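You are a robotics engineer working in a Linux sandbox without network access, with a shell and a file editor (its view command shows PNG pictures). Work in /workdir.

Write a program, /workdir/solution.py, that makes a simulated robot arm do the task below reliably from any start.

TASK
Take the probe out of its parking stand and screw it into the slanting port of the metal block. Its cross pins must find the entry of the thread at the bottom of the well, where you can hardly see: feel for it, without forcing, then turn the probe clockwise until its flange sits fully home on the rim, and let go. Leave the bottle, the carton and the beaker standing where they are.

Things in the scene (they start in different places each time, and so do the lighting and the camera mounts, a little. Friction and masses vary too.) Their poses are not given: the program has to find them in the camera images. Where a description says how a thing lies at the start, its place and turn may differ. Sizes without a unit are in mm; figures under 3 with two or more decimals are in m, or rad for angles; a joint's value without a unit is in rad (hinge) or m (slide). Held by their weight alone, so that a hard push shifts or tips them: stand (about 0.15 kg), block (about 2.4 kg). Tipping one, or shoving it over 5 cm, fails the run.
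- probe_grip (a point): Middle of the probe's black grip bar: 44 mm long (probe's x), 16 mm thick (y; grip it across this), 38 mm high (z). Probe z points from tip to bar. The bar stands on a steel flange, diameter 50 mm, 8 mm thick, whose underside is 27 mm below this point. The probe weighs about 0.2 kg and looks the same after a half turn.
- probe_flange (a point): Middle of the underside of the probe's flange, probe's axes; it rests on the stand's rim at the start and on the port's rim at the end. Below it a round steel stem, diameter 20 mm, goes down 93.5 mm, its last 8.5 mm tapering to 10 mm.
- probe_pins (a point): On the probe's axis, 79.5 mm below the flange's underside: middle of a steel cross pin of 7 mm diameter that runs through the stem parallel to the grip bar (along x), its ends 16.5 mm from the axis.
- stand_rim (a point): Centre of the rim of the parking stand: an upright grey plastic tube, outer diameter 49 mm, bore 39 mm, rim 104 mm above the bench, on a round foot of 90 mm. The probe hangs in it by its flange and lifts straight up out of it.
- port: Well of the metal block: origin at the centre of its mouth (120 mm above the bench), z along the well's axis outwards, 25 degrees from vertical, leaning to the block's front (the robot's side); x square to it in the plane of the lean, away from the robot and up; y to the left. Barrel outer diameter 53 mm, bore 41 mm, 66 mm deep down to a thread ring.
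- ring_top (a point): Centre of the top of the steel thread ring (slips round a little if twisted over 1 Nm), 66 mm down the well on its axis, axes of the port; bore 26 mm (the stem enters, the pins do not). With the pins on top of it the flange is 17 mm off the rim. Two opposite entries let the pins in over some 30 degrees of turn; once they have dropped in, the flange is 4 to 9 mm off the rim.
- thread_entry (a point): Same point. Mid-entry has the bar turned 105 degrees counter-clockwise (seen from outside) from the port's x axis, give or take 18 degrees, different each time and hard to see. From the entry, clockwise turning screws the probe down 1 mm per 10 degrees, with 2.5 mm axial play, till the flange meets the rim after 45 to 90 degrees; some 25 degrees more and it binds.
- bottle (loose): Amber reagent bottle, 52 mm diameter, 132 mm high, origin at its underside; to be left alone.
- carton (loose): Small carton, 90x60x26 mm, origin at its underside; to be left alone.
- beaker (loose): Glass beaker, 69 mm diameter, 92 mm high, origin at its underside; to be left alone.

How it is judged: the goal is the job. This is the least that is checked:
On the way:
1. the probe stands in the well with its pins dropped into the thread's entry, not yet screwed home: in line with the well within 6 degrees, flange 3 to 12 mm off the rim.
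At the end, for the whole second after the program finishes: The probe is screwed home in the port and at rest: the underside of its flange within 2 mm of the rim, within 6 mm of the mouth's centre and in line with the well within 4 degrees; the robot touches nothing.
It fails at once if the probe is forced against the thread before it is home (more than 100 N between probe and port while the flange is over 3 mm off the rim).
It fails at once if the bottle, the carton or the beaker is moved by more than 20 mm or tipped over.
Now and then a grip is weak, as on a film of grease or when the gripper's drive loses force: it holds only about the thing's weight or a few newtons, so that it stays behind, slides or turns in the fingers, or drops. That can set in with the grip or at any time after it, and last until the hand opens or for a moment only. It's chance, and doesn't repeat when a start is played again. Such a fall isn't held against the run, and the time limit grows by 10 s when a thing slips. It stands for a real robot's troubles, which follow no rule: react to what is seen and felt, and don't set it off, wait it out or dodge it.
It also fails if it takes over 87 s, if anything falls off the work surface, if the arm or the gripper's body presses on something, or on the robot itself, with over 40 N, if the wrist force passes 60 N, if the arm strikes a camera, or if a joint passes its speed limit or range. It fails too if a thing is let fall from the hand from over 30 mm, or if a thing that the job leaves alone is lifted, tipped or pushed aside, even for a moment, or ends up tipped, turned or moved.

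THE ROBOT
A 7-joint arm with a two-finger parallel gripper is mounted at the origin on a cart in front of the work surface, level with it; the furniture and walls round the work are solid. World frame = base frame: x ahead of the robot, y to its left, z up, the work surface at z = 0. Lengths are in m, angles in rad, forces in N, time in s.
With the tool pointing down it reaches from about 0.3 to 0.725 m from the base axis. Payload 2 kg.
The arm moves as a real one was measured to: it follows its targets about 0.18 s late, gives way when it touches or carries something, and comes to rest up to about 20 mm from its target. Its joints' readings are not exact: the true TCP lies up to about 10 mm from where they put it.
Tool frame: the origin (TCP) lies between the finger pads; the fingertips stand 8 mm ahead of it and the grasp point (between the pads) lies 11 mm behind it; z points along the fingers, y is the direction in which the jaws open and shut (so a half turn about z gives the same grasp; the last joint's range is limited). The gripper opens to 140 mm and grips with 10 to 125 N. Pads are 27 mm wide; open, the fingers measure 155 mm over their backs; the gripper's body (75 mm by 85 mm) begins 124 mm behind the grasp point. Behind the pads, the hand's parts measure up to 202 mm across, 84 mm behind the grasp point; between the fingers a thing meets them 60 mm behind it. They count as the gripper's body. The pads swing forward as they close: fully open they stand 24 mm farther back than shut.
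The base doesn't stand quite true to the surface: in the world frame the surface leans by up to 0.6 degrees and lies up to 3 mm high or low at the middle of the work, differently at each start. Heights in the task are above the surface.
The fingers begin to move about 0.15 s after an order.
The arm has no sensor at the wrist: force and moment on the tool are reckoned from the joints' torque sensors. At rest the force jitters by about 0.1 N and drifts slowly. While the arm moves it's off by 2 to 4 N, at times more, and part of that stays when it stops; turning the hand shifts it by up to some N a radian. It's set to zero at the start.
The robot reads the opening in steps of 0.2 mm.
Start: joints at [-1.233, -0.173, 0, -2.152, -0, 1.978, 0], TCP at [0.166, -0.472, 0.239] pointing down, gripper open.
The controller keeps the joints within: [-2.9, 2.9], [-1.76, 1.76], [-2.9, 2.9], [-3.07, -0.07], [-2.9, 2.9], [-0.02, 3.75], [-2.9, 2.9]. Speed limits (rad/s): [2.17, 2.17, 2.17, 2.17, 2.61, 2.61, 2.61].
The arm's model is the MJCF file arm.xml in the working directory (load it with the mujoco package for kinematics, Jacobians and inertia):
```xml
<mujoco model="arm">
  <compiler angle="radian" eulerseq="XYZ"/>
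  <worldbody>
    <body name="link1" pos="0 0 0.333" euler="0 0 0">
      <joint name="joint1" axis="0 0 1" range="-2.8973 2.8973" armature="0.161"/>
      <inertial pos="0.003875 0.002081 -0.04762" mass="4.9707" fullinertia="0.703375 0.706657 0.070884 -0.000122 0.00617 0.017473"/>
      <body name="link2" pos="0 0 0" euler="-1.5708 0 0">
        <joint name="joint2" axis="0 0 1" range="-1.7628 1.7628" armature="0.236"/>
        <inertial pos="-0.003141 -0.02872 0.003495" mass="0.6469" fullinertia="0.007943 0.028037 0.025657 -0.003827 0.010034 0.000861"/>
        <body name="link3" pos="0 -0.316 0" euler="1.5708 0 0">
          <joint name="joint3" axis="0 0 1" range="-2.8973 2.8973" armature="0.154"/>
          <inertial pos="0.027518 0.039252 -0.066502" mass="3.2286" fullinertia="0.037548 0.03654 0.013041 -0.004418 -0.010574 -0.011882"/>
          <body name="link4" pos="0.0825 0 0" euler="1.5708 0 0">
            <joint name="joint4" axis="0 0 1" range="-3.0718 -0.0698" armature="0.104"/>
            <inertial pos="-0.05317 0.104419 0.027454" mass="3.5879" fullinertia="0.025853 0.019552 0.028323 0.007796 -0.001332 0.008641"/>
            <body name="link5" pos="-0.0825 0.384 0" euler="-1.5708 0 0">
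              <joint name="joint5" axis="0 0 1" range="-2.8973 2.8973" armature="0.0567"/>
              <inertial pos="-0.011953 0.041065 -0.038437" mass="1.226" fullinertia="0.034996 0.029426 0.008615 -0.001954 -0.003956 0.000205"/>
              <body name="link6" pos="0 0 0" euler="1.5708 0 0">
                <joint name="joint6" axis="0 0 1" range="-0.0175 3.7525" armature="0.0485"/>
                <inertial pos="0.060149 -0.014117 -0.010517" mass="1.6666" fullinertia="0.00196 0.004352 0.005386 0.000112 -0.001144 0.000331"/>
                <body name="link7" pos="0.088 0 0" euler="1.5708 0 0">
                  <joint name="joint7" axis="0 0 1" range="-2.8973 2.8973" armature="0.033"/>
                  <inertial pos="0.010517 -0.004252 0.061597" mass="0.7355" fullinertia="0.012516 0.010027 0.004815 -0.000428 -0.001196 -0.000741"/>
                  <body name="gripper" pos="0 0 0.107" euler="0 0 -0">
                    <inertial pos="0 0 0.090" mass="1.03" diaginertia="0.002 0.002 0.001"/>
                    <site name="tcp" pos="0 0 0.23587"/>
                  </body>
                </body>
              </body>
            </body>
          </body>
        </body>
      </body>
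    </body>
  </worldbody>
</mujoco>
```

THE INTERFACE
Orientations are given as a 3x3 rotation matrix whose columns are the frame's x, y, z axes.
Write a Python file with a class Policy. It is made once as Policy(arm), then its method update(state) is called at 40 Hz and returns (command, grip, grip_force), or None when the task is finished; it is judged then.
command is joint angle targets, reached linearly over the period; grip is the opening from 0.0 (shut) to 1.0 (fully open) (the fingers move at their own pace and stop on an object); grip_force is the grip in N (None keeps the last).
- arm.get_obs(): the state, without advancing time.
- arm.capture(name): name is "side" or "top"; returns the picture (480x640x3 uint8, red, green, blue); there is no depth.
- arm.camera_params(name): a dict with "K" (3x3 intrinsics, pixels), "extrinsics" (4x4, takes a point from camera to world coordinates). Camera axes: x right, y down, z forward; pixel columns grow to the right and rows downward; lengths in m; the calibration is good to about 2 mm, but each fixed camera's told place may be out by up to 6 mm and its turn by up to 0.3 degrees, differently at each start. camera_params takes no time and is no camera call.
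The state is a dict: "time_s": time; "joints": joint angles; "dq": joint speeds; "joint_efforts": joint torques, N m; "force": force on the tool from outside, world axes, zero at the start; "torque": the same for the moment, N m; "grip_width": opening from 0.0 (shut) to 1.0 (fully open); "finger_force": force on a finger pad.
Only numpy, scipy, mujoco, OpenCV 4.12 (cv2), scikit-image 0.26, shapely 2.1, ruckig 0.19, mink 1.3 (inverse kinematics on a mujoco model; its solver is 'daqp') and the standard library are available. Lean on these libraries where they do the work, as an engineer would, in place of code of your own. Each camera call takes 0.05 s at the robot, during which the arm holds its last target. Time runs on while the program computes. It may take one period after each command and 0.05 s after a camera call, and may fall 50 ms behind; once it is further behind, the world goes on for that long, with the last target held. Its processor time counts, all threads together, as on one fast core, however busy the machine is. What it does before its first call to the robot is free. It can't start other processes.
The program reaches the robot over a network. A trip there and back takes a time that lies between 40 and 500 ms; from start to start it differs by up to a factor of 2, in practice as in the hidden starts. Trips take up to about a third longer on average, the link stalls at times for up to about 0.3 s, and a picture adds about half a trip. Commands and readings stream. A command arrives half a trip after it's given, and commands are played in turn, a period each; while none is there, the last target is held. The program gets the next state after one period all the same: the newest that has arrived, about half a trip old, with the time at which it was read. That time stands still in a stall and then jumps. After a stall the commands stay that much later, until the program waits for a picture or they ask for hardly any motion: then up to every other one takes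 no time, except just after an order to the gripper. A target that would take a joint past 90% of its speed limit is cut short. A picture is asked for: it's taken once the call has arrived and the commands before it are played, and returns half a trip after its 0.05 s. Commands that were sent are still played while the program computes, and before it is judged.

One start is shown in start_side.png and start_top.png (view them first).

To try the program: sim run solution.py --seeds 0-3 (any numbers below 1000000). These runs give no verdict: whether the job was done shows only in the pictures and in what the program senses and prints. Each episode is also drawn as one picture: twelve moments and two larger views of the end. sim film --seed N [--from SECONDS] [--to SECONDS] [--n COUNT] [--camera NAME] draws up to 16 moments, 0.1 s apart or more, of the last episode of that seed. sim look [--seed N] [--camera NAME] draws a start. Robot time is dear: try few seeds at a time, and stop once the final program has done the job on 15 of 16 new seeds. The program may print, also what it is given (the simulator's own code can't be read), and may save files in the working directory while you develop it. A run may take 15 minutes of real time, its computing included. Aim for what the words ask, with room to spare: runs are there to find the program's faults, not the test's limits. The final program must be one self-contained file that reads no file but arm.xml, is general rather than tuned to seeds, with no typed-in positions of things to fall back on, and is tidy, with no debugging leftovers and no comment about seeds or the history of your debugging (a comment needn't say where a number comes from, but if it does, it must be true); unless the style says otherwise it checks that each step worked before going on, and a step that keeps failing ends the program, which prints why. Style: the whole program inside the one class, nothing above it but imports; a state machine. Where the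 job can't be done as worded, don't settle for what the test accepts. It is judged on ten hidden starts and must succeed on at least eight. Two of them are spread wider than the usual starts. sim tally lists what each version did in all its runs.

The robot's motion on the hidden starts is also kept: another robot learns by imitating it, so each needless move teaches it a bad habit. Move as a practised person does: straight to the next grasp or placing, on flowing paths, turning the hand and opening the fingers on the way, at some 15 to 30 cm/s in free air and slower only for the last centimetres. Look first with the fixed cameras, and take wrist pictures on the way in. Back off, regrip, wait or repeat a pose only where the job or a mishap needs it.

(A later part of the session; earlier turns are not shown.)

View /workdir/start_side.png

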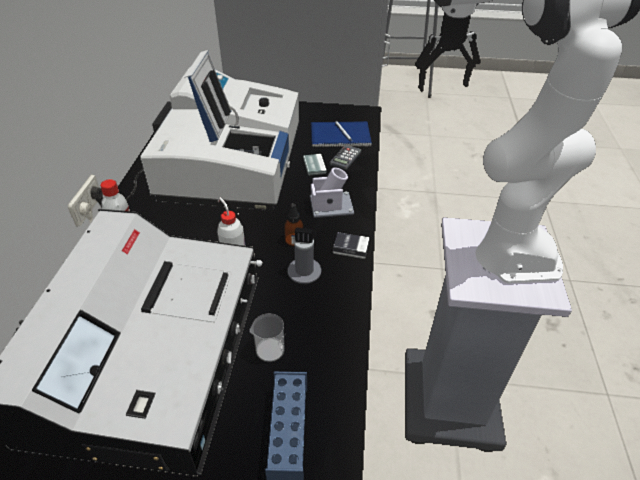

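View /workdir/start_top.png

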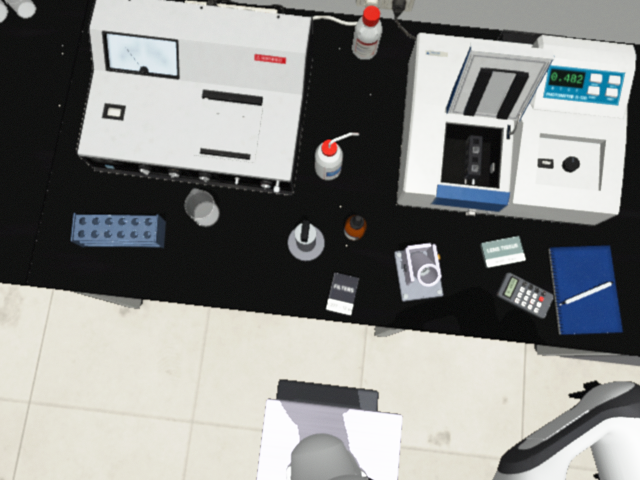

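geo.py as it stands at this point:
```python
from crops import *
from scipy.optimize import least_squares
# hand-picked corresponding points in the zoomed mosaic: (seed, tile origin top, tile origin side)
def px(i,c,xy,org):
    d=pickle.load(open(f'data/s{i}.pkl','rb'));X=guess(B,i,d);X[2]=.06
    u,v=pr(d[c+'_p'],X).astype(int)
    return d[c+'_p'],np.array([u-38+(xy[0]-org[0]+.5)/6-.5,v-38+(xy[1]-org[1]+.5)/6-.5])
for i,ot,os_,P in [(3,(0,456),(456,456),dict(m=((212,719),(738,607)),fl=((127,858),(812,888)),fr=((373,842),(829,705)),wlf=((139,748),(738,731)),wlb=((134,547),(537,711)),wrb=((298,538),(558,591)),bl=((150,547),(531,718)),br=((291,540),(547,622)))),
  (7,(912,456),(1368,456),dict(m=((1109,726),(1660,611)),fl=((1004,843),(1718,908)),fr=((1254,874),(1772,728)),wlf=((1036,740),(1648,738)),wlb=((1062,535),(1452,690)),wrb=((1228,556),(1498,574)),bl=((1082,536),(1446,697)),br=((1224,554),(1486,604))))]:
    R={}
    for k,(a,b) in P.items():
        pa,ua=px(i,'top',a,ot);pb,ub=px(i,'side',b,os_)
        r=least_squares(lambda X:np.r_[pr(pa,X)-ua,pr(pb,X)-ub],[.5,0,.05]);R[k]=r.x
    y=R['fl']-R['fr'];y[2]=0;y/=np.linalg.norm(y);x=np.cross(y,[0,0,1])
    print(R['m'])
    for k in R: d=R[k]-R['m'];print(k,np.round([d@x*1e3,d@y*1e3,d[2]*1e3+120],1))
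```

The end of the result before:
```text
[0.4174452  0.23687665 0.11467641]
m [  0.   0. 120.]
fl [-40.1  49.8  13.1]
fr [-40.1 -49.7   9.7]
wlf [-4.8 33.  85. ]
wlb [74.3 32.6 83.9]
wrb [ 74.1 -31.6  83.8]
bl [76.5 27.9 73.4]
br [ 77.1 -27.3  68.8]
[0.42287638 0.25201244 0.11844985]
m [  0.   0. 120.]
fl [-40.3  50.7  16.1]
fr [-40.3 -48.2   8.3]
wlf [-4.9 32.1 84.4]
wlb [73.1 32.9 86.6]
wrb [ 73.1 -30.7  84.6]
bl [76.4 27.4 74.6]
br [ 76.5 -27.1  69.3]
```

```bash
cd /workdir; cat > vis.py <<'E'
import cv2
import numpy as np
from scipy.ndimage import map_coordinates
from scipy.optimize import minimize
from scipy.spatial.transform import Rotation
from skimage.feature import peak_local_max
class V:
    LEAN = np.radians(25); MOUTH_Z=0.120; STAND_Z=0.104
    @staticmethod
    def rot(axis, angle):
        c, s = np.cos(angle), np.sin(angle)
        return np.array({"y": [[c, 0, s], [0, 1, 0], [-s, 0, c]], "z": [[c, -s, 0], [s, c, 0], [0, 0, 1]]}[axis])
    @staticmethod
    def circle(radius, z=0.0, n=40):
        a = np.linspace(0, 2 * np.pi, n, endpoint=False)
        return np.c_[radius * np.cos(a), radius * np.sin(a), np.full(n, z)]
    @staticmethod
    def project(view, points):
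        uvw = (points - view["eye"]) @ view["to_pixels"]
        return uvw[..., :2] / uvw[..., 2:]
    def sample(self, view, points, layer="grey"):
        uv = self.project(view, points)
        return map_coordinates(view[layer], [uv[..., 1], uv[..., 0]], order=1, mode="nearest")
    def mk(self,img,p):
        grey=img.astype(np.float32).mean(2)
        return dict(grey=grey,log=np.log(grey+15),eye=p['extrinsics'][:3,3],to_pixels=p['extrinsics'][:3,:3]@p['K'].T)
    def round_things(self, view, layer, z, bright, dark, count):
        step = 0.002
        grid = np.stack(np.meshgrid(np.arange(0.28, 0.76, step), np.arange(-0.5, 0.5, step), [z], indexing="ij"), -1)[:, :, 0]
        kernel = np.zeros((61, 61), np.float32)
        for points, sign in ((bright, 1), (dark, -1)):
            np.add.at(kernel, tuple(np.rint(points[:, :2] / step).astype(int).T + 30), sign / len(points))
        response = cv2.filter2D(self.sample(view, grid, layer), -1, kernel)
        return [grid[i, j, :2] for i, j in peak_local_max(response, min_distance=6, num_peaks=count)]
    @staticmethod
    def climb(score, start, steps):
        n=len(start)
        fit = minimize(lambda u: -score(start + u * steps), np.zeros(n), method="Nelder-Mead",
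                       options=dict(initial_simplex=np.vstack([np.zeros(n), np.eye(n)]), xatol=0.04, fatol=np.inf))
        return start + fit.x * steps, -fit.fun
    def find_block(self, top):
        tilt = self.rot("y", -self.LEAN)
        ring = lambda r: self.circle(r) @ tilt.T + [0, 0, self.MOUTH_Z]
        bright, dark = [ring(0.0235)] * 2, [ring(0.018), ring(0.029)]
        spots = self.round_things(top, "grey", self.MOUTH_Z, bright[0], np.vstack(dark), 25)
        for a, b, outs in (((-3, 32, 84), (70, 32, 84), ((0, 6), (0, -6))), ((-3, -32, 84), (70, -32, 84), ((0, 6), (0, -6))),
                           ((76.5, -24, 72), (76.5, 24, 72), ((6, 0), (-6, 0))),
                           ((-37, -47, 8), (-37, 47, 8), ((-6, 0),)), ((-37, 47, 8), (77, 47, 8), ((0, 6),)), ((-37, -47, 8), (77, -47, 8), ((0, -6),))):
            for out in outs:
                bright.append(np.linspace(a, b, 20) / 1000)
                dark.append(bright[-1] + np.r_[out, 0] / 1000)
        pairs = np.stack([np.vstack(bright), np.vstack(dark)])
        def contrast(pose):
            return np.subtract(*self.sample(top, pairs @ self.rot("z", pose[2]).T + [*pose[:2], 0]))
        poses = [np.r_[xy, yaw] for xy in spots for yaw in np.radians(np.arange(-60, 61, 4))]
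        sc=[np.tanh(contrast(p) / 20).mean() for p in poses]
        pose, _ = self.climb(lambda p: np.tanh(contrast(p) / 150).mean(), poses[np.argmax(sc)], np.array([0.002, 0.002, 0.03]))
        self.dbg=(pairs[0]@ self.rot("z", pose[2]).T + [*pose[:2], 0], np.argmax(sc)//31, np.sort(np.reshape(sc,(-1,31)).max(1))[-2:].round(2))
        return pose, np.tanh(contrast(pose) / 20).mean()
    def find_probe(self, top):
        foot = np.stack([self.circle(0.042, 0.004), self.circle(0.048, 0.004)])
        edge = lambda xy: np.subtract(*self.sample(top, foot + [*xy, 0], "log"))
        spots = self.round_things(top, "log", 0.004, *foot, 15)
        sc=[np.quantile(edge(xy), 0.25) for xy in spots]
        stand, _ = self.climb(lambda xy: edge(xy).mean(), spots[np.argmax(sc)], np.full(2, 0.002))
        z = self.STAND_Z + 0.008
        rim = np.stack([self.circle(0.023, z), self.circle(0.027, z)])
        corners = np.array([[x, y, z + h] for x in (-0.022, 0.022) for y in (-0.008, 0.008) for h in (0, 0.038)])
        bar = np.array([[x, y, z + h] for x in np.linspace(-0.02, 0.02, 11) for y in (-0.007, 0, 0.007) for h in (0, 0.019, 0.038)])
        def score(pose):
            return np.subtract(*self.sample(top, rim + [*pose[:2], 0])).mean() - self.sample(top, bar @ self.rot("z", pose[2]).T + [*pose[:2], 0]).mean()
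        start = max((np.r_[stand, yaw] for yaw in np.radians(np.arange(-90, 90, 6))), key=score)
        pose, s = self.climb(score, start, np.array([0.002, 0.002, 0.06]))
        self.dbg=(np.vstack([corners@ self.rot("z", pose[2]).T,self.circle(.025,z)]) + [*pose[:2], 0],np.argmax(sc),np.sort(sc)[-2:].round(2),((pose[:2]-stand)*1e3).round(1))
        return pose, max(sc)
if __name__=='__main__':
    import pickle,time
    v=V();o=[]
    for i in range(16):
        d=pickle.load(open(f'data/s{i}.pkl','rb'));top=v.mk(d['top'],d['top_p'])
        for f in(v.find_block,v.find_probe):
            t=time.process_time();p,s=f(top);print(i,p[:2].round(4),np.degrees(p[2]).round(1),round(s,2),v.dbg[1:],round(time.process_time()-t,2))
            uv=v.project(top,v.dbg[0]);c=uv.mean(0).astype(int)-36
            im=cv2.resize(d['top'][c[1]:c[1]+72,c[0]:c[0]+72],None,fx=3.5,fy=3.5,interpolation=cv2.INTER_CUBIC)
            for q in (uv-c+.5)*3.5-.5: cv2.circle(im,tuple(np.rint(q).astype(int).tolist()),1,(255,0,0),-1)
            o.append(im)
    cv2.imwrite('pics/fit.png',np.vstack([np.hstack(o[i*8:i*8+8]) for i in range(4)])[...,::-1])
E
python vis.py
```

View /workdir/pics/fit.png

```text
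0 [ 0.5036 -0.1228] -13.7 0.94 (np.int64(0), array([0.31, 0.94], dtype=float32)) 0.06
0 [0.5004 0.3049] 37.7 0.85 (np.int64(0), array([0.03, 0.85], dtype=float32), array([ 0.1, -1.5])) 0.02
1 [0.4406 0.125 ] 12.5 0.96 (np.int64(0), array([0.26, 0.93], dtype=float32)) 0.05
1 [ 0.4707 -0.2108] -36.3 1.06 (np.int64(0), array([0.04, 1.06], dtype=float32), array([ 1.2, -0.4])) 0.02
2 [ 0.5017 -0.1664] -11.5 0.95 (np.int64(0), array([0.29, 0.93], dtype=float32)) 0.05
2 [0.4446 0.2867] 16.1 1.05 (np.int64(0), array([0.08, 1.05], dtype=float32), array([ 0.1, -1.5])) 0.02
3 [0.4165 0.2375] 2.5 0.97 (np.int64(0), array([0.28, 0.96], dtype=float32)) 0.05
3 [ 0.4347 -0.1434] -1.7 1.41 (np.int64(0), array([0.02, 1.41], dtype=float32), array([-1.5,  0.1])) 0.02
4 [ 0.4908 -0.2034] -12.2 0.97 (np.int64(0), array([0.32, 0.97], dtype=float32)) 0.06
4 [0.4401 0.1647] 1.1 1.37 (np.int64(0), array([0.04, 1.37], dtype=float32), array([1.3, 0.1])) 0.02
5 [0.529  0.1446] -6.3 0.95 (np.int64(1), array([0.31, 0.93], dtype=float32)) 0.06
5 [ 0.502  -0.2097] -23.7 1.11 (np.int64(0), array([0.04, 1.11], dtype=float32), array([ 0.2, -0.3])) 0.02
6 [ 0.4989 -0.1791] -3.3 0.98 (np.int64(0), array([0.34, 0.97], dtype=float32)) 0.05
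6 [0.4877 0.1623] -27.1 0.88 (np.int64(0), array([0.02, 0.88], dtype=float32), array([-0.1, -0.2])) 0.02
7 [0.423  0.2534] -7.5 0.98 (np.int64(0), array([0.3 , 0.96], dtype=float32)) 0.05
7 [ 0.5125 -0.1909] -37.6 1.31 (np.int64(0), array([0.08, 1.31], dtype=float32), array([-1.1, -0.7])) 0.02
8 [ 0.4637 -0.1331] 8.1 0.98 (np.int64(0), array([0.3 , 0.97], dtype=float32)) 0.05
8 [0.4358 0.1162] -32.8 1.32 (np.int64(0), array([0.1 , 1.32], dtype=float32), array([0.5, 0. ])) 0.02
9 [0.5154 0.1825] 7.8 0.95 (np.int64(0), array([0.32, 0.95], dtype=float32)) 0.05
9 [ 0.4884 -0.1175] -29.2 1.25 (np.int64(0), array([0.07, 1.25], dtype=float32), array([0.1, 0.1])) 0.02
10 [ 0.5173 -0.1698] -10.2 0.97 (np.int64(0), array([0.36, 0.95], dtype=float32)) 0.05
10 [0.5176 0.2468] 15.3 0.99 (np.int64(0), array([0.05, 0.99], dtype=float32), array([ 0.5, -0.4])) 0.02
11 [ 0.4418 -0.1768] -13.5 0.94 (np.int64(0), array([0.31, 0.94], dtype=float32)) 0.05
11 [0.4711 0.1586] 4.1 1.1 (np.int64(0), array([0.02, 1.1 ], dtype=float32), array([-0.2,  0.2])) 0.02
12 [0.5606 0.0317] -9.5 0.95 (np.int64(2), array([0.29, 0.94], dtype=float32)) 0.05
12 [ 0.5585 -0.1933] -42.5 1.23 (np.int64(0), array([0.04, 1.23], dtype=float32), array([-0.5,  0.4])) 0.02
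13 [0.5007 0.1087] -7.2 0.96 (np.int64(0), array([0.28, 0.93], dtype=float32)) 0.05
13 [ 0.5402 -0.0797] -26.7 1.15 (np.int64(0), array([0.19, 1.15], dtype=float32), array([0., 0.])) 0.02
14 [0.4568 0.2187] 10.5 0.93 (np.int64(0), array([0.25, 0.91], dtype=float32)) 0.05
14 [ 0.4406 -0.1006] 17.7 1.08 (np.int64(0), array([0.04, 1.08], dtype=float32), array([-0.6,  0.9])) 0.02
15 [ 0.4528 -0.169 ] -12.9 0.97 (np.int64(0), array([0.3 , 0.95], dtype=float32)) 0.05
15 [0.4493 0.1789] 5.1 1.09 (np.int64(0), array([0.03, 1.09], dtype=float32), array([-0.5, -0.6])) 0.02
```

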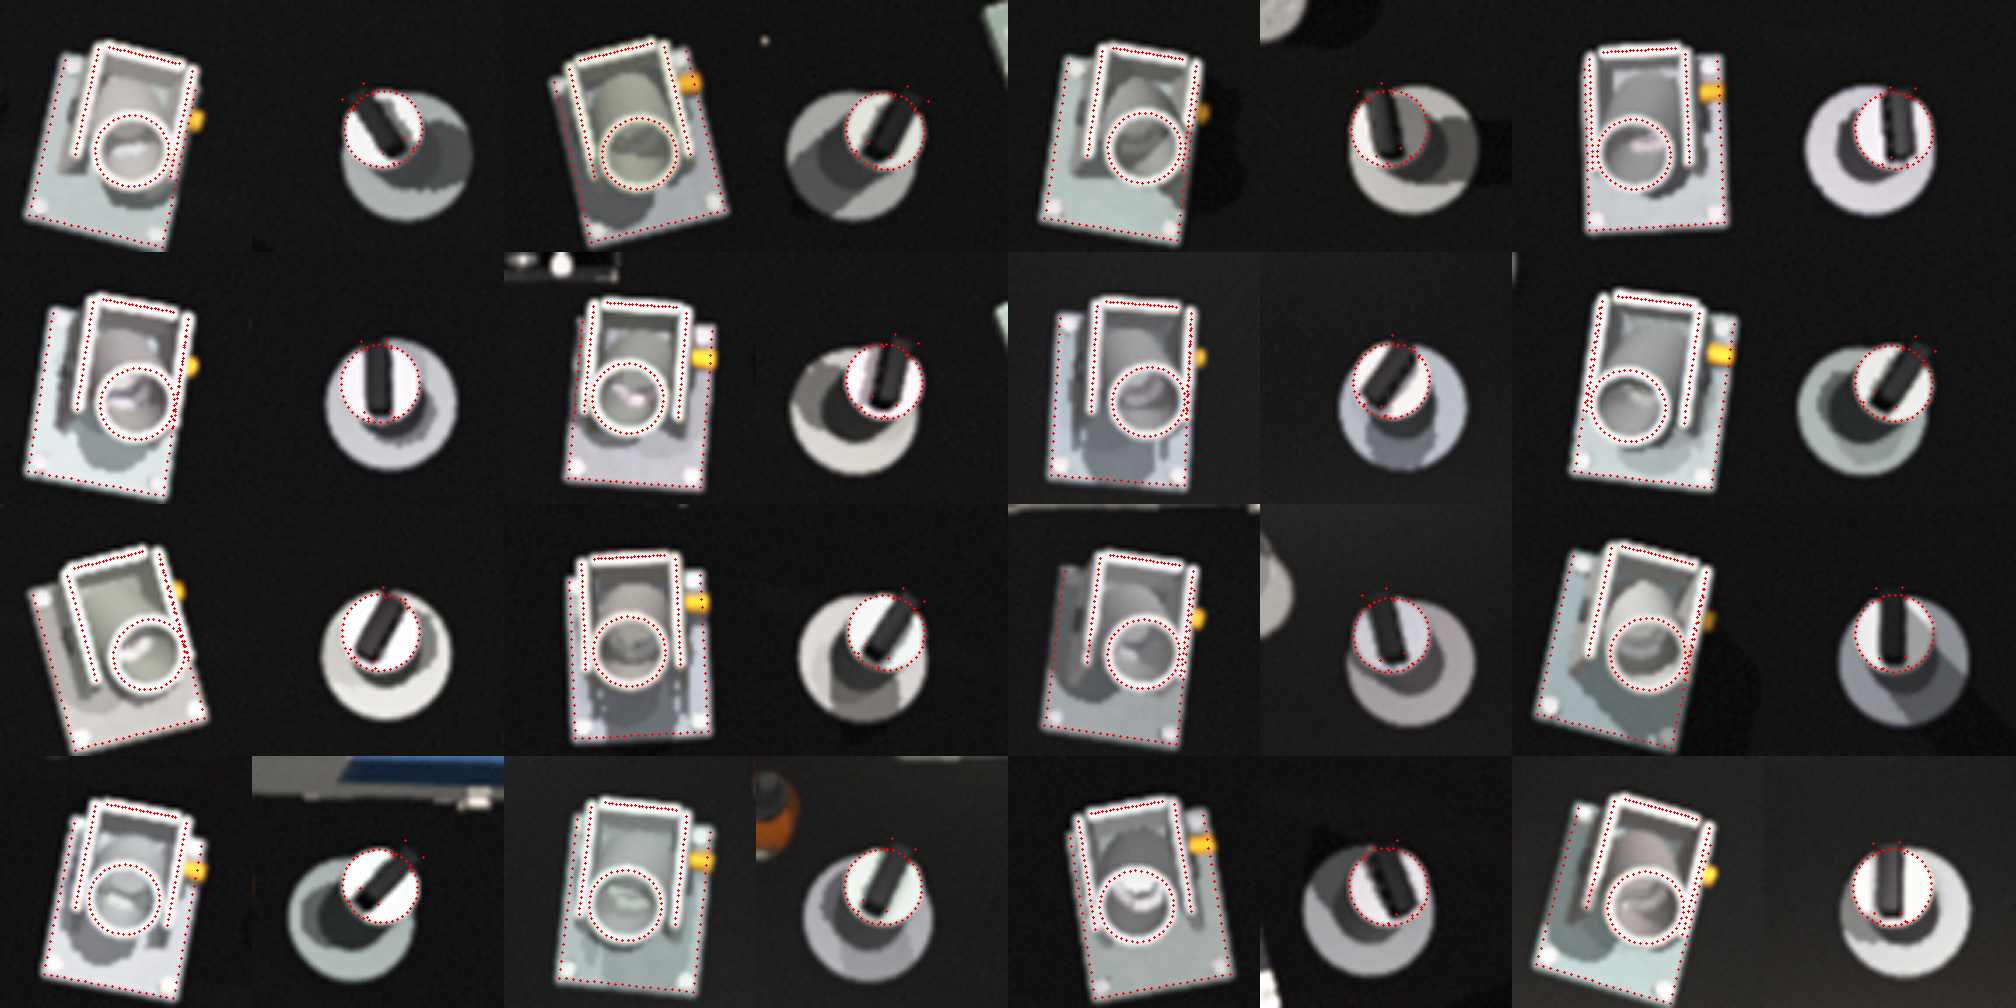

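```bash
cd /workdir; cat > kin.py <<'E'
import mujoco, mink
class K(V):
    def setup(self):
        self.model=mujoco.MjModel.from_xml_path('arm.xml'); self.data=mujoco.MjData(self.model)
        self.ik=mink.Configuration(self.model)
        self.ht=mink.FrameTask('tcp','site',1.0,0.5)
        self.pt=mink.PostureTask(self.model,np.array([0,0,1,0,0,0,0.3])*0.004); self.pt.set_target(np.zeros(7))
        self.lim=[mink.ConfigurationLimit(self.model,min_distance_from_limits=0.1)]
    def fk(self,q):
        self.data.qpos[:]=q; mujoco.mj_kinematics(self.model,self.data)
        return self.data.site_xpos[0].copy(),self.data.site_xmat[0].reshape(3,3).copy()
    def solve(self,p,R,n=2):
        self.ht.set_target(mink.SE3.from_rotation_and_translation(mink.SO3.from_matrix(R),p))
        for _ in range(n): self.ik.integrate_inplace(mink.solve_ik(self.ik,[self.ht,self.pt],1.0,'daqp',damping=1e-4,limits=self.lim),1.0)
        return self.ik.q.copy()
    def hand(self,yaw,lean,turn): return self.rot('z',yaw)@self.rot('y',-lean)@self.rot('z',turn)@np.diag([1.,-1,-1])
E
sed '/^if __name__/,$d' vis.py > base.py; cat kin.py >> base.py
python - <<'E'
from base import *
import time
k=K();k.setup();q0=np.array([-1.233,-.173,0,-2.152,0,1.978,0]);print(k.fk(q0))
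for x,y,yaw in[(.42,.25,-15),(.42,.25,20),(.42,-.22,20),(.42,-.22,-20),(.56,0,0),(.4,0,15),(.55,-.25,20)]:
  k.ik.update(np.array([0,-.173,0,-2.152,0,1.978,0]))
  for h,t in((.14,60),(.14,120),(.03,120),(.03,40),(.03,-30)):
    R=k.hand(np.radians(yaw),k.LEAN,np.radians(t));t0=time.time();q=k.solve(np.array([x,y,.12])-R[:,2]*h,R,100)
    if t in(120,-30):print(x,y,yaw,h,t,q.round(2))
print(time.time()-t0)
E
cp base.py e1.py; cat >> e1.py <<'E'
import pickle
class Policy(K):
    def __init__(s,arm): s.arm=arm;s.setup();s.g=None;s.log=[];s.pics={};s.grip=1.
    def snap(s,n):
        s.pics[n]={c:s.arm.capture(c) for c in('top','side')};s.pics[n]['q']=s.arm.get_obs()['joints']
    def move(s,x,T,hold=0):
        a=s.x;n=int(T*40)
        for i in range(1,n+1+int(hold*40)):
            u=min(i/n,1);u=u**3*(10-15*u+6*u*u);s.x=a+(np.array(x)-a)*u;yield
    def run(s):
        s.ik.update(s.st['joints']);p,R=s.fk(s.st['joints']);s.snap('start')
        s.cp={c:s.arm.camera_params(c) for c in('top','side')}
        top=s.mk(s.pics['start']['top'],s.cp['top']);b,_=s.find_block(top);pr,_=s.find_probe(top)
        s.x=np.r_[p,b[2],0,np.arctan2(R[1,0],R[0,0])-b[2]];s.grip=.45
        yield from s.move([.4,-.25,.3,b[2],0,pr[2]-b[2]],1.6,1)
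        yield from s.move([*pr[:2],.25,b[2],0,pr[2]-b[2]],2,1)
        yield from s.move([*pr[:2],.185,b[2],0,pr[2]-b[2]],1,1);s.snap('pre')
        yield from s.move([*pr[:2],.27,b[2],0,pr[2]-b[2]],1,1)
        R=s.hand(b[2],s.LEAN,0);m=np.r_[b[:2],.12];s.grip=.12
        yield from s.move([*(m-R[:,2]*.145),b[2],s.LEAN,2.1],2.5,1.5);s.snap('hov')
        yield from s.move([*(m-R[:,2]*.06),b[2],s.LEAN,2.1],3,1)
        yield from s.move([*(m-R[:,2]*.06),b[2],s.LEAN,0],3,1)
    def update(s,st):
        s.st=st
        if s.g is None:s.g=s.run()
        try: next(s.g)
        except StopIteration:
            pickle.dump((s.log,s.pics,s.cp),open('data/e1_%d.pkl'%(s.x[1]>0),'wb'));return None
        q=s.solve(s.x[:3],s.hand(*s.x[3:]));s.log.append((st,q));return q,s.grip,40
E
sim run e1.py --seeds 0-1
```

```text
(array([ 0.16561852, -0.47148546,  0.23881489]), array([[ 3.31409792e-01, -9.43486855e-01, -3.24582123e-04],
       [-9.43486380e-01, -3.31409951e-01,  9.45885026e-04],
       [-9.99999833e-04, -7.23674693e-06, -9.99999500e-01]]))
0.42 0.25 -15 0.14 120 [ 0.91 -0.54 -0.03 -2.56 -0.5   2.16 -0.7 ]
0.42 0.25 -15 0.03 120 [ 0.74 -0.32 -0.02 -2.65 -0.63  2.49 -0.63]
0.42 0.25 -15 0.03 -30 [ 0.67 -0.32  0.06 -2.65 -0.59  2.5   1.96]
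0.42 0.25 20 0.14 120 [ 0.75 -0.82 -0.12 -2.81 -0.32  2.4  -1.6 ]
0.42 0.25 20 0.03 120 [ 0.64 -0.45 -0.1  -2.85 -0.39  2.81 -1.57]
0.42 0.25 20 0.03 -30 [ 0.5  -0.45  0.07 -2.86 -0.21  2.83  0.93]
0.42 -0.22 20 0.14 120 [ 0.2  -0.96 -0.92 -2.58 -0.45  2.15 -2.8 ]
0.42 -0.22 20 0.03 120 [ 0.37 -0.74 -1.14 -2.69 -0.49  2.51 -2.8 ]
0.42 -0.22 20 0.03 -30 [-0.66 -0.35 -0.03 -2.68  0.6   2.47 -0.96]
0.42 -0.22 -20 0.14 120 [-0.37 -0.9  -0.19 -2.86 -0.11  2.4  -2.2 ]
0.42 -0.22 -20 0.03 120 [-0.36 -0.51 -0.18 -2.91 -0.03  2.83 -2.26]
0.42 -0.22 -20 0.03 -30 [-0.51 -0.51  0.02 -2.9   0.22  2.82  0.19]
0.56 0 0 0.14 120 [ 0.12 -0.56 -0.13 -2.66 -0.12  2.54 -2.01]
0.56 0 0 0.03 120 [ 0.08 -0.22 -0.09 -2.66 -0.06  2.87 -2.05]
0.56 0 0 0.03 -30 [-0.02 -0.22  0.02 -2.66  0.01  2.87  0.51]
0.4 0 15 0.14 120 [ 0.23 -1.28 -0.41 -2.97 -0.35  2.13 -2.21]
0.4 0 15 0.03 120 [ 2.48  0.32 -2.8  -2.64 -2.45  3.65 -0.08]
0.4 0 15 0.03 -30 [ 2.48  0.32 -2.8  -2.64 -2.45  3.65  2.54]
0.55 -0.25 20 0.14 120 [-2.28  1.05  1.89 -2.23 -0.82  2.07 -2.48]
0.55 -0.25 20 0.03 120 [-2.11  0.79  1.58 -2.29 -0.71  2.45 -2.56]
0.55 -0.25 20 0.03 -30 [-2.12  0.54  1.57 -2.32 -0.34  2.57 -0.19]
0.005697965621948242
seed 0: ran (25.86 s, 0.09 s of it while the program computed)
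  peaks (forces smoothed over 0.04 s; joint_speed as a share of its limit): {'wrist_N': 2.04, 'joint_speed': 0.5}
seed 1: ran (26.35 s, 0.1 s of it while the program computed)
  peaks (forces smoothed over 0.04 s; joint_speed as a share of its limit): {'wrist_N': 1.68, 'joint_speed': 0.63}
seed 0 drawn, picture: /workdir/pics/film_18_0.png
seed 1 drawn, picture: /workdir/pics/film_18_1.png
2 run
```

```bash
cd /workdir; python -c "import matplotlib; print(matplotlib.__version__)"; cat > a1.py <<'E'
from base import *
import pickle
np.set_printoptions(precision=3,suppress=True,linewidth=170)
k=K();k.setup();o=[]
for s in(0,1):
    log,pics,cp=pickle.load(open(f'data/e1_{s}.pkl','rb'))
    for i in range(0,len(log),20):
        st,q=log[i];p,R=k.fk(q);p2,R2=k.fk(st['joints'])
        print(i,round(st['time_s']-i/40,2),(p*1e3).round(),((p2-p)*1e3).round(1),((st['joints']-q)*1e3).round(),st['force'].round(1),st['torque'].round(2),round(st['grip_width']*140,1))
    for n in('pre','hov'):
        p,R=k.fk(pics[n]['q'])
        for c in('top','side'):
            v=k.mk(pics[n][c],cp[c]);uv=k.project(v,p);u,w=uv.astype(int)
            im=cv2.resize(pics[n][c][w-75:w+75,u-75:u+75],None,fx=3,fy=3,interpolation=cv2.INTER_CUBIC)
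            im=(255*(im/255)**.6).astype(np.uint8);cv2.circle(im,(226,226),2,(255,0,0),-1);o.append(im)
cv2.imwrite('pics/fit.png',np.vstack([np.hstack(o[i*4:i*4+4]) for i in range(2)])[...,::-1])
E
python a1.py
```

View /workdir/pics/fit.png

View /workdir/pics/film_18_1.png

```text
0 0.0 [ 166. -471.  237.] [-0. -0. -0.] [-0.  4. -0.  5. -0. -5.  0.] [0. 0. 0.] [-0. -0. -0.] 139.9
20 0.85 [ 213. -427.  250.] [-47.5 -44.4 -13.2] [-108.   81.  -16.   51.   -4.   25.  261.] [ 0.  -0.6  0.3] [-0.1  -0.02 -0.02] 119.8
40 0.82 [ 341. -305.  284.] [-131.4 -140.2  -44.4] [-389.  127.   -9.   14.   -6.  111.  693.] [-3.  -1.8 -1.8] [-0.31  0.55 -0.01] 63.0
60 0.85 [ 400. -250.  300.] [-50.3 -57.3 -22.7] [-204.  -23.   42.  -82.    4.   68.  328.] [-6.5 -4.3 -2.8] [-0.98  1.15  0.33] 63.0
80 0.84 [ 400. -250.  300.] [ 0.7  3.  -6.5] [-26. -20.  29. -40.   7.  37.  30.] [-7.9 -6.6 -1.5] [-1.33  1.37  0.49] 63.0
100 0.85 [ 400. -250.  300.] [ 0.7  1.1 -7.7] [-14. -14.  12. -36.   8.  37.  12.] [-6.7 -6.1 -1.2] [-1.23  1.12  0.4 ] 63.0
120 0.85 [ 407. -212.  297.] [ -6.  -36.4  -4.2] [-63.  25. -13.  10.   1.  29. -60.] [-7.1 -6.1 -1.3] [-1.23  1.18  0.42] 63.0
140 0.85 [443. -11. 278.] [ -30.  -206.8   12.1] [-359.   69.  -90.   93.  -31.  -22. -445.] [-8.6 -9.7 -2.8] [-1.84  1.36  0.52] 63.0
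160 0.84 [486. 223. 257.] [ -40.2 -234.3   19.1] [-481. -261.   19. -216.   19.  -62. -491.] [-7.1 -7.3 -0.5] [-1.38  1.13  0.51] 63.0
180 0.85 [500. 305. 250.] [-33.3 -79.1   5.9] [-188. -209.   80. -234.   24.   26. -137.] [-8.1 -5.2 -0.6] [-1.13  1.26  0.53] 63.0
200 0.85 [500. 305. 250.] [-6.9  1.7 -8.7] [-23. -12.  25. -38.  14.  26. -24.] [-7.6 -5.7 -1.3] [-1.19  1.18  0.53] 63.0
220 0.85 [500. 305. 250.] [-2.8  1.3 -6.6] [-15.  -8.  12. -29.  14.  26. -24.] [-7.5 -5.4 -1.9] [-1.17  1.13  0.49] 63.0
240 0.85 [500. 305. 227.] [-2.9  1.4 16.9] [-14. -20.  12.  17.  14. -31. -24.] [-7.4 -5.4 -1.8] [-1.17  1.15  0.48] 63.0
260 0.83 [500. 305. 185.] [-4.   0.6 42.8] [ -14.  -30.   12.   75.   14. -114.  -24.] [-7.  -6.4 -0. ] [-1.27  1.08  0.49] 63.0
280 0.83 [500. 305. 185.] [-4.1  0.4 -3.2] [-14.  12.  11.  11.  14. -19. -24.] [-5.8 -4.8 -0.7] [-0.96  0.84  0.39] 63.0
300 0.83 [500. 305. 185.] [-3.9  0.6 -3.4] [-14.  12.  11.  11.  14. -18. -24.] [-5.7 -5.  -0.2] [-0.98  0.82  0.38] 63.0
320 1.71 [500. 305. 216.] [ -3.9   0.6 -34.1] [-14.  35.  12. -40.  14.  56. -24.] [-5.7 -5.  -0.2] [-0.98  0.83  0.39] 63.0
340 1.7 [500. 305. 270.] [  1.4   4.  -72.9] [ -14.   46.   12. -130.   14.  177.  -24.] [-6.8 -5.8 -3.1] [-1.24  1.    0.46] 63.0
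360 1.72 [500. 305. 270.] [ 2.2  4.8 -7.4] [-14.  -1.  12. -24.  14.  39. -24.] [-7.2 -6.3  0.2] [-1.27  1.13  0.49] 63.0
380 1.71 [500. 305. 270.] [ 1.9  4.6 -6.9] [-14.  -1.  12. -22.  14.  36. -24.] [-7.3 -5.8 -0.8] [-1.2   1.15  0.48] 63.0
400 1.7 [498. 289. 269.] [ 4.  20.1 -6.2] [-2. 42. 15. 36. 26.  9. 32.] [-7.4 -5.8 -0.8] [-1.2   1.15  0.5 ] 63.0
420 1.71 [485. 195. 265.] [ 19.1 103.1  -2.7] [  79.  274.   32.  332.   83. -138.  357.] [-6.6 -4.2 -1.1] [-0.94  1.06  0.41] 16.8
440 1.7 [465.  45. 258.] [ 31.7 156.7   3.3] [ 176.  397.   78.  445.  135. -232.  620.] [-6.3 -5.8 -1. ] [-1.13  1.17  0.33] 16.8
460 1.7 [449. -74. 253.] [ 24.8 118.    2.3] [ 225.  245.   76.  261.   68. -202.  599.] [-5.2 -9.5 -0.8] [-1.67  1.31  0.1 ] 16.8
480 1.72 [ 444. -108.  251.] [ 4.  32.4 -4.4] [129.  55. -30.  68. -46. -90. 241.] [ -2.7 -10.8  -1.8] [-1.81  1.09 -0.18] 16.8
500 1.69 [ 444. -108.  251.] [-3.2 -1.  -7.3] [ 53.  20. -53.  18. -54. -31.  54.] [-3.6 -9.3 -0.2] [-1.51  1.33 -0.23] 16.8
520 1.72 [ 444. -108.  251.] [-3.3  0.4 -6.7] [ 30.  19. -26.  15. -29. -28.  34.] [ -3.7 -10.2  -0.5] [-1.68  1.34 -0.25] 16.8
540 1.72 [ 444. -108.  251.] [-3.4  0.4 -6.7] [ 25.  19. -22.  15. -24. -28.  30.] [ -3.6 -10.3  -0.5] [-1.71  1.33 -0.26] 16.8
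560 2.6 [ 445. -108.  250.] [-4.2  0.5 -5. ] [ 25.  14. -21.  16. -23. -34.  30.] [ -3.6 -10.3  -0.4] [-1.71  1.34 -0.25] 16.8
580 2.6 [ 450. -110.  238.] [-9.2  2.   5.8] [ 28. -21. -20.  22. -24. -73.  31.] [ -3.4 -10.5   0.1] [-1.76  1.28 -0.26] 16.8
600 2.57 [ 460. -112.  217.] [-16.6   4.5  19.7] [  33.  -81.  -22.   15.  -29. -118.   35.] [ -4.3 -12.4  -1.2] [-2.07  1.49 -0.33] 16.8
620 2.6 [ 470. -115.  194.] [-17.    4.8  20.4] [  33.  -93.  -26.    7.  -32. -119.   36.] [ -3.  -10.6   0.8] [-1.76  1.22 -0.26] 16.8
640 2.6 [ 477. -116.  178.] [-13.5   4.   12.4] [ 30. -67. -27.   1. -32. -89.  35.] [ -2.7 -11.8   0.7] [-2.    1.17 -0.3 ] 16.8
660 2.59 [ 479. -117.  174.] [-8.5  2.7  0.3] [ 26. -22. -25.   1. -29. -46.  33.] [ -1.9 -12.1  -0.2] [-2.02  1.05 -0.29] 16.8
680 2.59 [ 479. -117.  174.] [-6.9  2.3 -4.6] [ 23.  -4. -22.   1. -25. -30.  31.] [ -2.4 -10.9  -0.4] [-1.8   1.14 -0.27] 16.8
700 2.59 [ 479. -117.  174.] [-6.9  2.3 -4.6] [ 22.  -4. -22.   1. -25. -30.  30.] [ -2.4 -10.8  -0.3] [-1.8   1.13 -0.26] 16.8
720 2.6 [ 479. -117.  174.] [-6.9  2.2 -4.6] [ 28.  -5. -29.   1. -33. -30. -12.] [ -2.3 -10.8  -0.2] [-1.79  1.14 -0.26] 16.8
740 2.57 [ 479. -117.  174.] [-7.1  1.3 -4.4] [  54.   -6.  -64.    2.  -56.  -32. -295.] [ -2.7 -10.5  -0.4] [-1.75  1.18 -0.25] 16.8
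760 2.61 [ 479. -117.  174.] [-6.5  1.8 -3.7] [  66.   -6.  -77.    2.  -70.  -32. -543.] [-4.4 -9.5 -2.6] [-1.62  1.57 -0.23] 16.8
780 2.59 [ 479. -117.  174.] [-5.7  2.3 -3.1] [  56.   -4.  -65.    3.  -60.  -29. -613.] [-7.1 -7.3 -2.4] [-1.23  2.09 -0.13] 16.8
800 2.59 [ 479. -117.  174.] [-5.1  2.1 -2.5] [  29.   -4.  -33.    2.  -28.  -26. -427.] [-7.1 -4.4 -3.3] [-0.72  2.2  -0.06] 16.8
820 2.61 [ 479. -117.  174.] [-4.9  1.5 -2.2] [   6.   -4.   -7.    3.   -2.  -25. -135.] [-6.  -3.3 -2.3] [-0.44  1.94 -0.1 ] 16.8
840 2.57 [ 479. -117.  174.] [-4.8  1.4 -2.2] [ -1.  -4.   1.   3.   6. -25. -30.] [-6.  -1.4 -2.8] [-0.15  2.    0.05] 16.8
860 2.56 [ 479. -117.  174.] [-4.8  1.4 -2.2] [ -1.  -4.   2.   3.   7. -25. -25.] [-6.1 -1.7 -3.1] [-0.19  2.03  0.03] 16.8
0 0.0 [ 166. -471.  237.] [-0. -0. -0.] [-0.  4. -0.  5.  0. -5. -0.] [0. 0. 0.] [ 0.   -0.01  0.  ] 139.9
20 0.97 [ 213. -427.  250.] [-47.5 -44.7 -12.9] [-94.  81. -29.  51.  -8.  25.   5.] [-0.1 -0.1 -0.1] [-0.03 -0.01 -0.01] 137.7
40 0.98 [ 341. -305.  284.] [-137.1 -144.2  -45.4] [-360.  133.  -45.   16.  -21.  114.  -26.] [-0.9 -0.6  0.6] [-0.23  0.1  -0.  ] 63.0
60 0.98 [ 400. -250.  300.] [-64.  -74.3 -25.1] [-254.  -19.   47.  -84.    5.   75.  -41.] [ 0.9  2.2 -0.1] [ 0.12 -0.05  0.08] 63.0
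80 0.98 [ 400. -250.  300.] [ 0.3  0.7 -6.1] [-45. -23.  43. -42.  11.  42. -21.] [ 0.2  3.1 -0.1] [0.16 0.01 0.13] 63.0
100 0.98 [ 400. -250.  300.] [ 1.2 -0.4 -7.1] [-19. -14.  13. -36.  11.  41. -21.] [0.7 3.6 0.6] [0.   0.01 0.23] 63.0
120 0.98 [ 405. -247.  297.] [-3.2 -2.7 -3.6] [-23. -23.   8. -36.  10.  32. -30.] [0.9 3.8 0. ] [0.05 0.04 0.26] 63.0
140 0.96 [ 430. -233.  279.] [-27.7 -15.   13.1] [-61. -70.  -0. -40.   9. -14. -80.] [ 0.1  2.8 -0.1] [0.03 0.07 0.18] 63.0
160 0.97 [ 460. -216.  257.] [-43.  -14.8  19.4] [-73. -94.   1. -46.  10. -57. -92.] [1.1 1.6 0.8] [-0.07 -0.05  0.17] 63.0
180 0.97 [ 471. -211.  250.] [-22.7  -3.2   4.1] [-39. -48.   8. -39.  11. -22. -52.] [1.  2.3 1.4] [-0.11 -0.12  0.17] 63.0
200 0.98 [ 471. -211.  250.] [-8.9  4.4 -5.1] [-16. -13.  11. -24.  11.  -4. -28.] [-0.5  2.2  1.2] [-0.09 -0.08  0.07] 63.0
220 0.97 [ 471. -211.  250.] [-8.3  4.4 -4.8] [-16. -12.  11. -22.  11.  -4. -27.] [-0.7  2.5  0.9] [-0.08 -0.05  0.09] 63.0
240 0.97 [ 471. -211.  227.] [-8.3  4.3 18.7] [-16. -26.  11.  23.  11. -63. -27.] [-0.6  2.5  1. ] [-0.08 -0.04  0.08] 63.0
260 0.97 [ 471. -211.  185.] [-3.4  2.1 48.6] [ -16.  -42.   11.   83.   12. -135.  -27.] [-0.5  2.7  1.7] [-0.08 -0.07  0.1 ] 63.0
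280 0.98 [ 471. -211.  185.] [-3.   1.9 -1.6] [-16.   9.  11.  10.  12. -21. -27.] [3.3 1.6 1.4] [-0.18 -0.22  0.31] 63.0
300 0.94 [ 471. -211.  185.] [-2.9  1.9 -2.8] [-16.  10.  11.   8.  12. -17. -27.] [3.  2.  2.1] [-0.17 -0.23  0.3 ] 63.0
320 2.04 [ 471. -211.  216.] [ -2.9   1.9 -33.5] [-15.  37.  11. -42.  11.  61. -27.] [3.  1.9 2.1] [-0.17 -0.22  0.29] 63.0
340 2.04 [ 471. -211.  270.] [  3.   -0.6 -73.9] [ -15.   55.   11. -131.   11.  186.  -27.] [ 2.3  3.6 -1.4] [ 0.07 -0.03  0.32] 63.0
360 2.05 [ 471. -211.  270.] [ 4.6 -0.9 -8.9] [-14.   2.  11. -25.  11.  42. -27.] [ 3.   3.8 -0.5] [0.14 0.04 0.4 ] 63.0
380 2.03 [ 471. -211.  270.] [ 4.4 -0.8 -7.2] [-14.   1.  10. -21.  11.  37. -27.] [ 3.   3.  -1.7] [0.12 0.05 0.35] 63.0
400 2.05 [ 467. -199.  269.] [  7.7 -12.9  -6.4] [-28.  38.  11.  24.   1.  15.  74.] [ 2.9  2.9 -1.8] [0.14 0.06 0.35] 63.0
420 2.05 [ 447. -125.  265.] [ 30.2 -80.7  -2.1] [-136.  257.   31.  274.  -45. -102.  623.] [2.7 1.7 1. ] [-0.11 -0.1   0.25] 16.8
440 2.04 [414.  -8. 258.] [  44.  -134.8    3.8] [-337.  432.   74.  426.   10. -209.  911.] [2.3 3.6 1.2] [-0.12 -0.04  0.36] 16.8
460 2.04 [388.  85. 253.] [  36.1 -106.7    3.8] [-375.  320.   65.  284.  183. -163.  580.] [-0.8  7.2  0.4] [-0.12  0.35  0.48] 16.8
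480 2.04 [381. 112. 251.] [  8.1 -35.5  -3. ] [-165.  102.   52.   83.  139.  -62.  154.] [-4.9  6.2 -0.3] [-0.11  0.7   0.42] 16.8
500 2.05 [381. 112. 251.] [-4.6 -2.  -6.5] [-25.  28.  30.  14.  39. -23.   9.] [-6.7  5.4 -2.1] [-0.23  0.82  0.41] 16.8
520 2.04 [381. 112. 251.] [-4.1 -2.5 -6.6] [-13.  25.  17.  13.  22. -23.   5.] [-6.6  5.9 -1.8] [-0.23  0.81  0.38] 16.8
540 2.03 [381. 112. 251.] [-3.9 -2.4 -6.7] [-10.  25.  13.  13.  18. -22.   4.] [-6.6  5.7 -1.9] [-0.23  0.82  0.37] 16.8
560 3.12 [382. 112. 250.] [-4.7 -2.6 -4.9] [ -9.  20.  13.  15.  18. -30.   4.] [-7.   5.6 -1.9] [-0.24  0.82  0.4 ] 16.8
580 3.11 [387. 113. 238.] [-9.9 -3.8  6.3] [  1. -15.  14.  28.  19. -77.   6.] [-7.   5.8 -1.7] [-0.22  0.82  0.41] 16.8
600 3.1 [397. 115. 217.] [-18.   -3.1  20.6] [  20.  -84.    7.   27.   16. -135.   11.] [-7.2  6.1 -0.6] [-0.16  0.88  0.42] 16.8
620 3.12 [407. 118. 194.] [-20.5   1.2  23.2] [  37. -110.   -3.   18.   14. -148.   16.] [-7.2  5.1 -0.4] [-0.18  0.88  0.44] 16.8
640 3.12 [414. 119. 178.] [-16.5   1.6  14.9] [  31.  -86.   -8.    7.   13. -112.   17.] [-6.3  3.8 -0.5] [-0.22  0.86  0.39] 16.8
660 3.12 [416. 120. 174.] [-10.5   2.4   2. ] [ 24. -31. -10.   3.  10. -56.  18.] [-5.8  4.1 -0.6] [-0.21  0.84  0.36] 16.8
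680 3.12 [416. 120. 174.] [-8.1  2.6 -3.9] [ 20.  -4. -10.   3.  10. -32.  18.] [-6.7  3.8 -1.1] [-0.25  0.83  0.44] 16.8
700 3.11 [416. 120. 174.] [-8.   2.5 -4. ] [ 20.  -4. -11.   3.   9. -32.  17.] [-6.7  3.8 -1.1] [-0.26  0.84  0.43] 16.8
720 3.11 [416. 120. 174.] [-8.   2.5 -4. ] [ 26.  -4. -19.   4.  -1. -33. -23.] [-6.7  3.7 -1.1] [-0.27  0.85  0.45] 16.8
740 3.08 [416. 120. 174.] [-7.1  0.4 -3.8] [  54.   -6.  -62.    6.  -57.  -37. -301.] [-6.1  4.8 -1.1] [-0.22  0.83  0.38] 16.8
760 3.12 [416. 120. 174.] [-6. -1. -3.] [  72.   -6.  -91.    7. -103.  -38. -576.] [-5.8  6.6 -1.3] [-0.27  0.8   0.49] 16.8
780 3.12 [416. 120. 174.] [-5.9 -0.  -2.5] [  63.   -4.  -78.    5.  -90.  -33. -647.] [-5.   8.2  0.5] [-0.25  0.73  0.72] 16.8
800 3.12 [416. 120. 174.] [-5.4  0.3 -1.9] [  34.   -4.  -41.    4.  -43.  -28. -473.] [-2.5  7.7  1.4] [-0.32  0.64  0.67] 16.8
820 3.12 [416. 120. 174.] [-4.9 -0.3 -1.7] [   7.   -4.   -6.    4.    1.  -26. -171.] [-0.3  7.   0.9] [-0.36  0.73  0.6 ] 16.8
840 3.12 [416. 120. 174.] [-4.8 -0.3 -1.6] [ -0.  -5.   3.   4.  14. -26. -35.] [0.2 5.6 0.3] [-0.34  0.8   0.48] 16.8
860 3.12 [416. 120. 174.] [-4.9 -0.3 -1.7] [ -2.  -5.   5.   4.  16. -26. -28.] [-0.   6.   0.4] [-0.34  0.77  0.53] 16.8
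Traceback (most recent call last):
  File "<string>", line 1, in <module>
    import matplotlib; print(matplotlib.__version__)
    ^^^^^^^^^^^^^^^^^
ModuleNotFoundError: No module named 'matplotlib'
```

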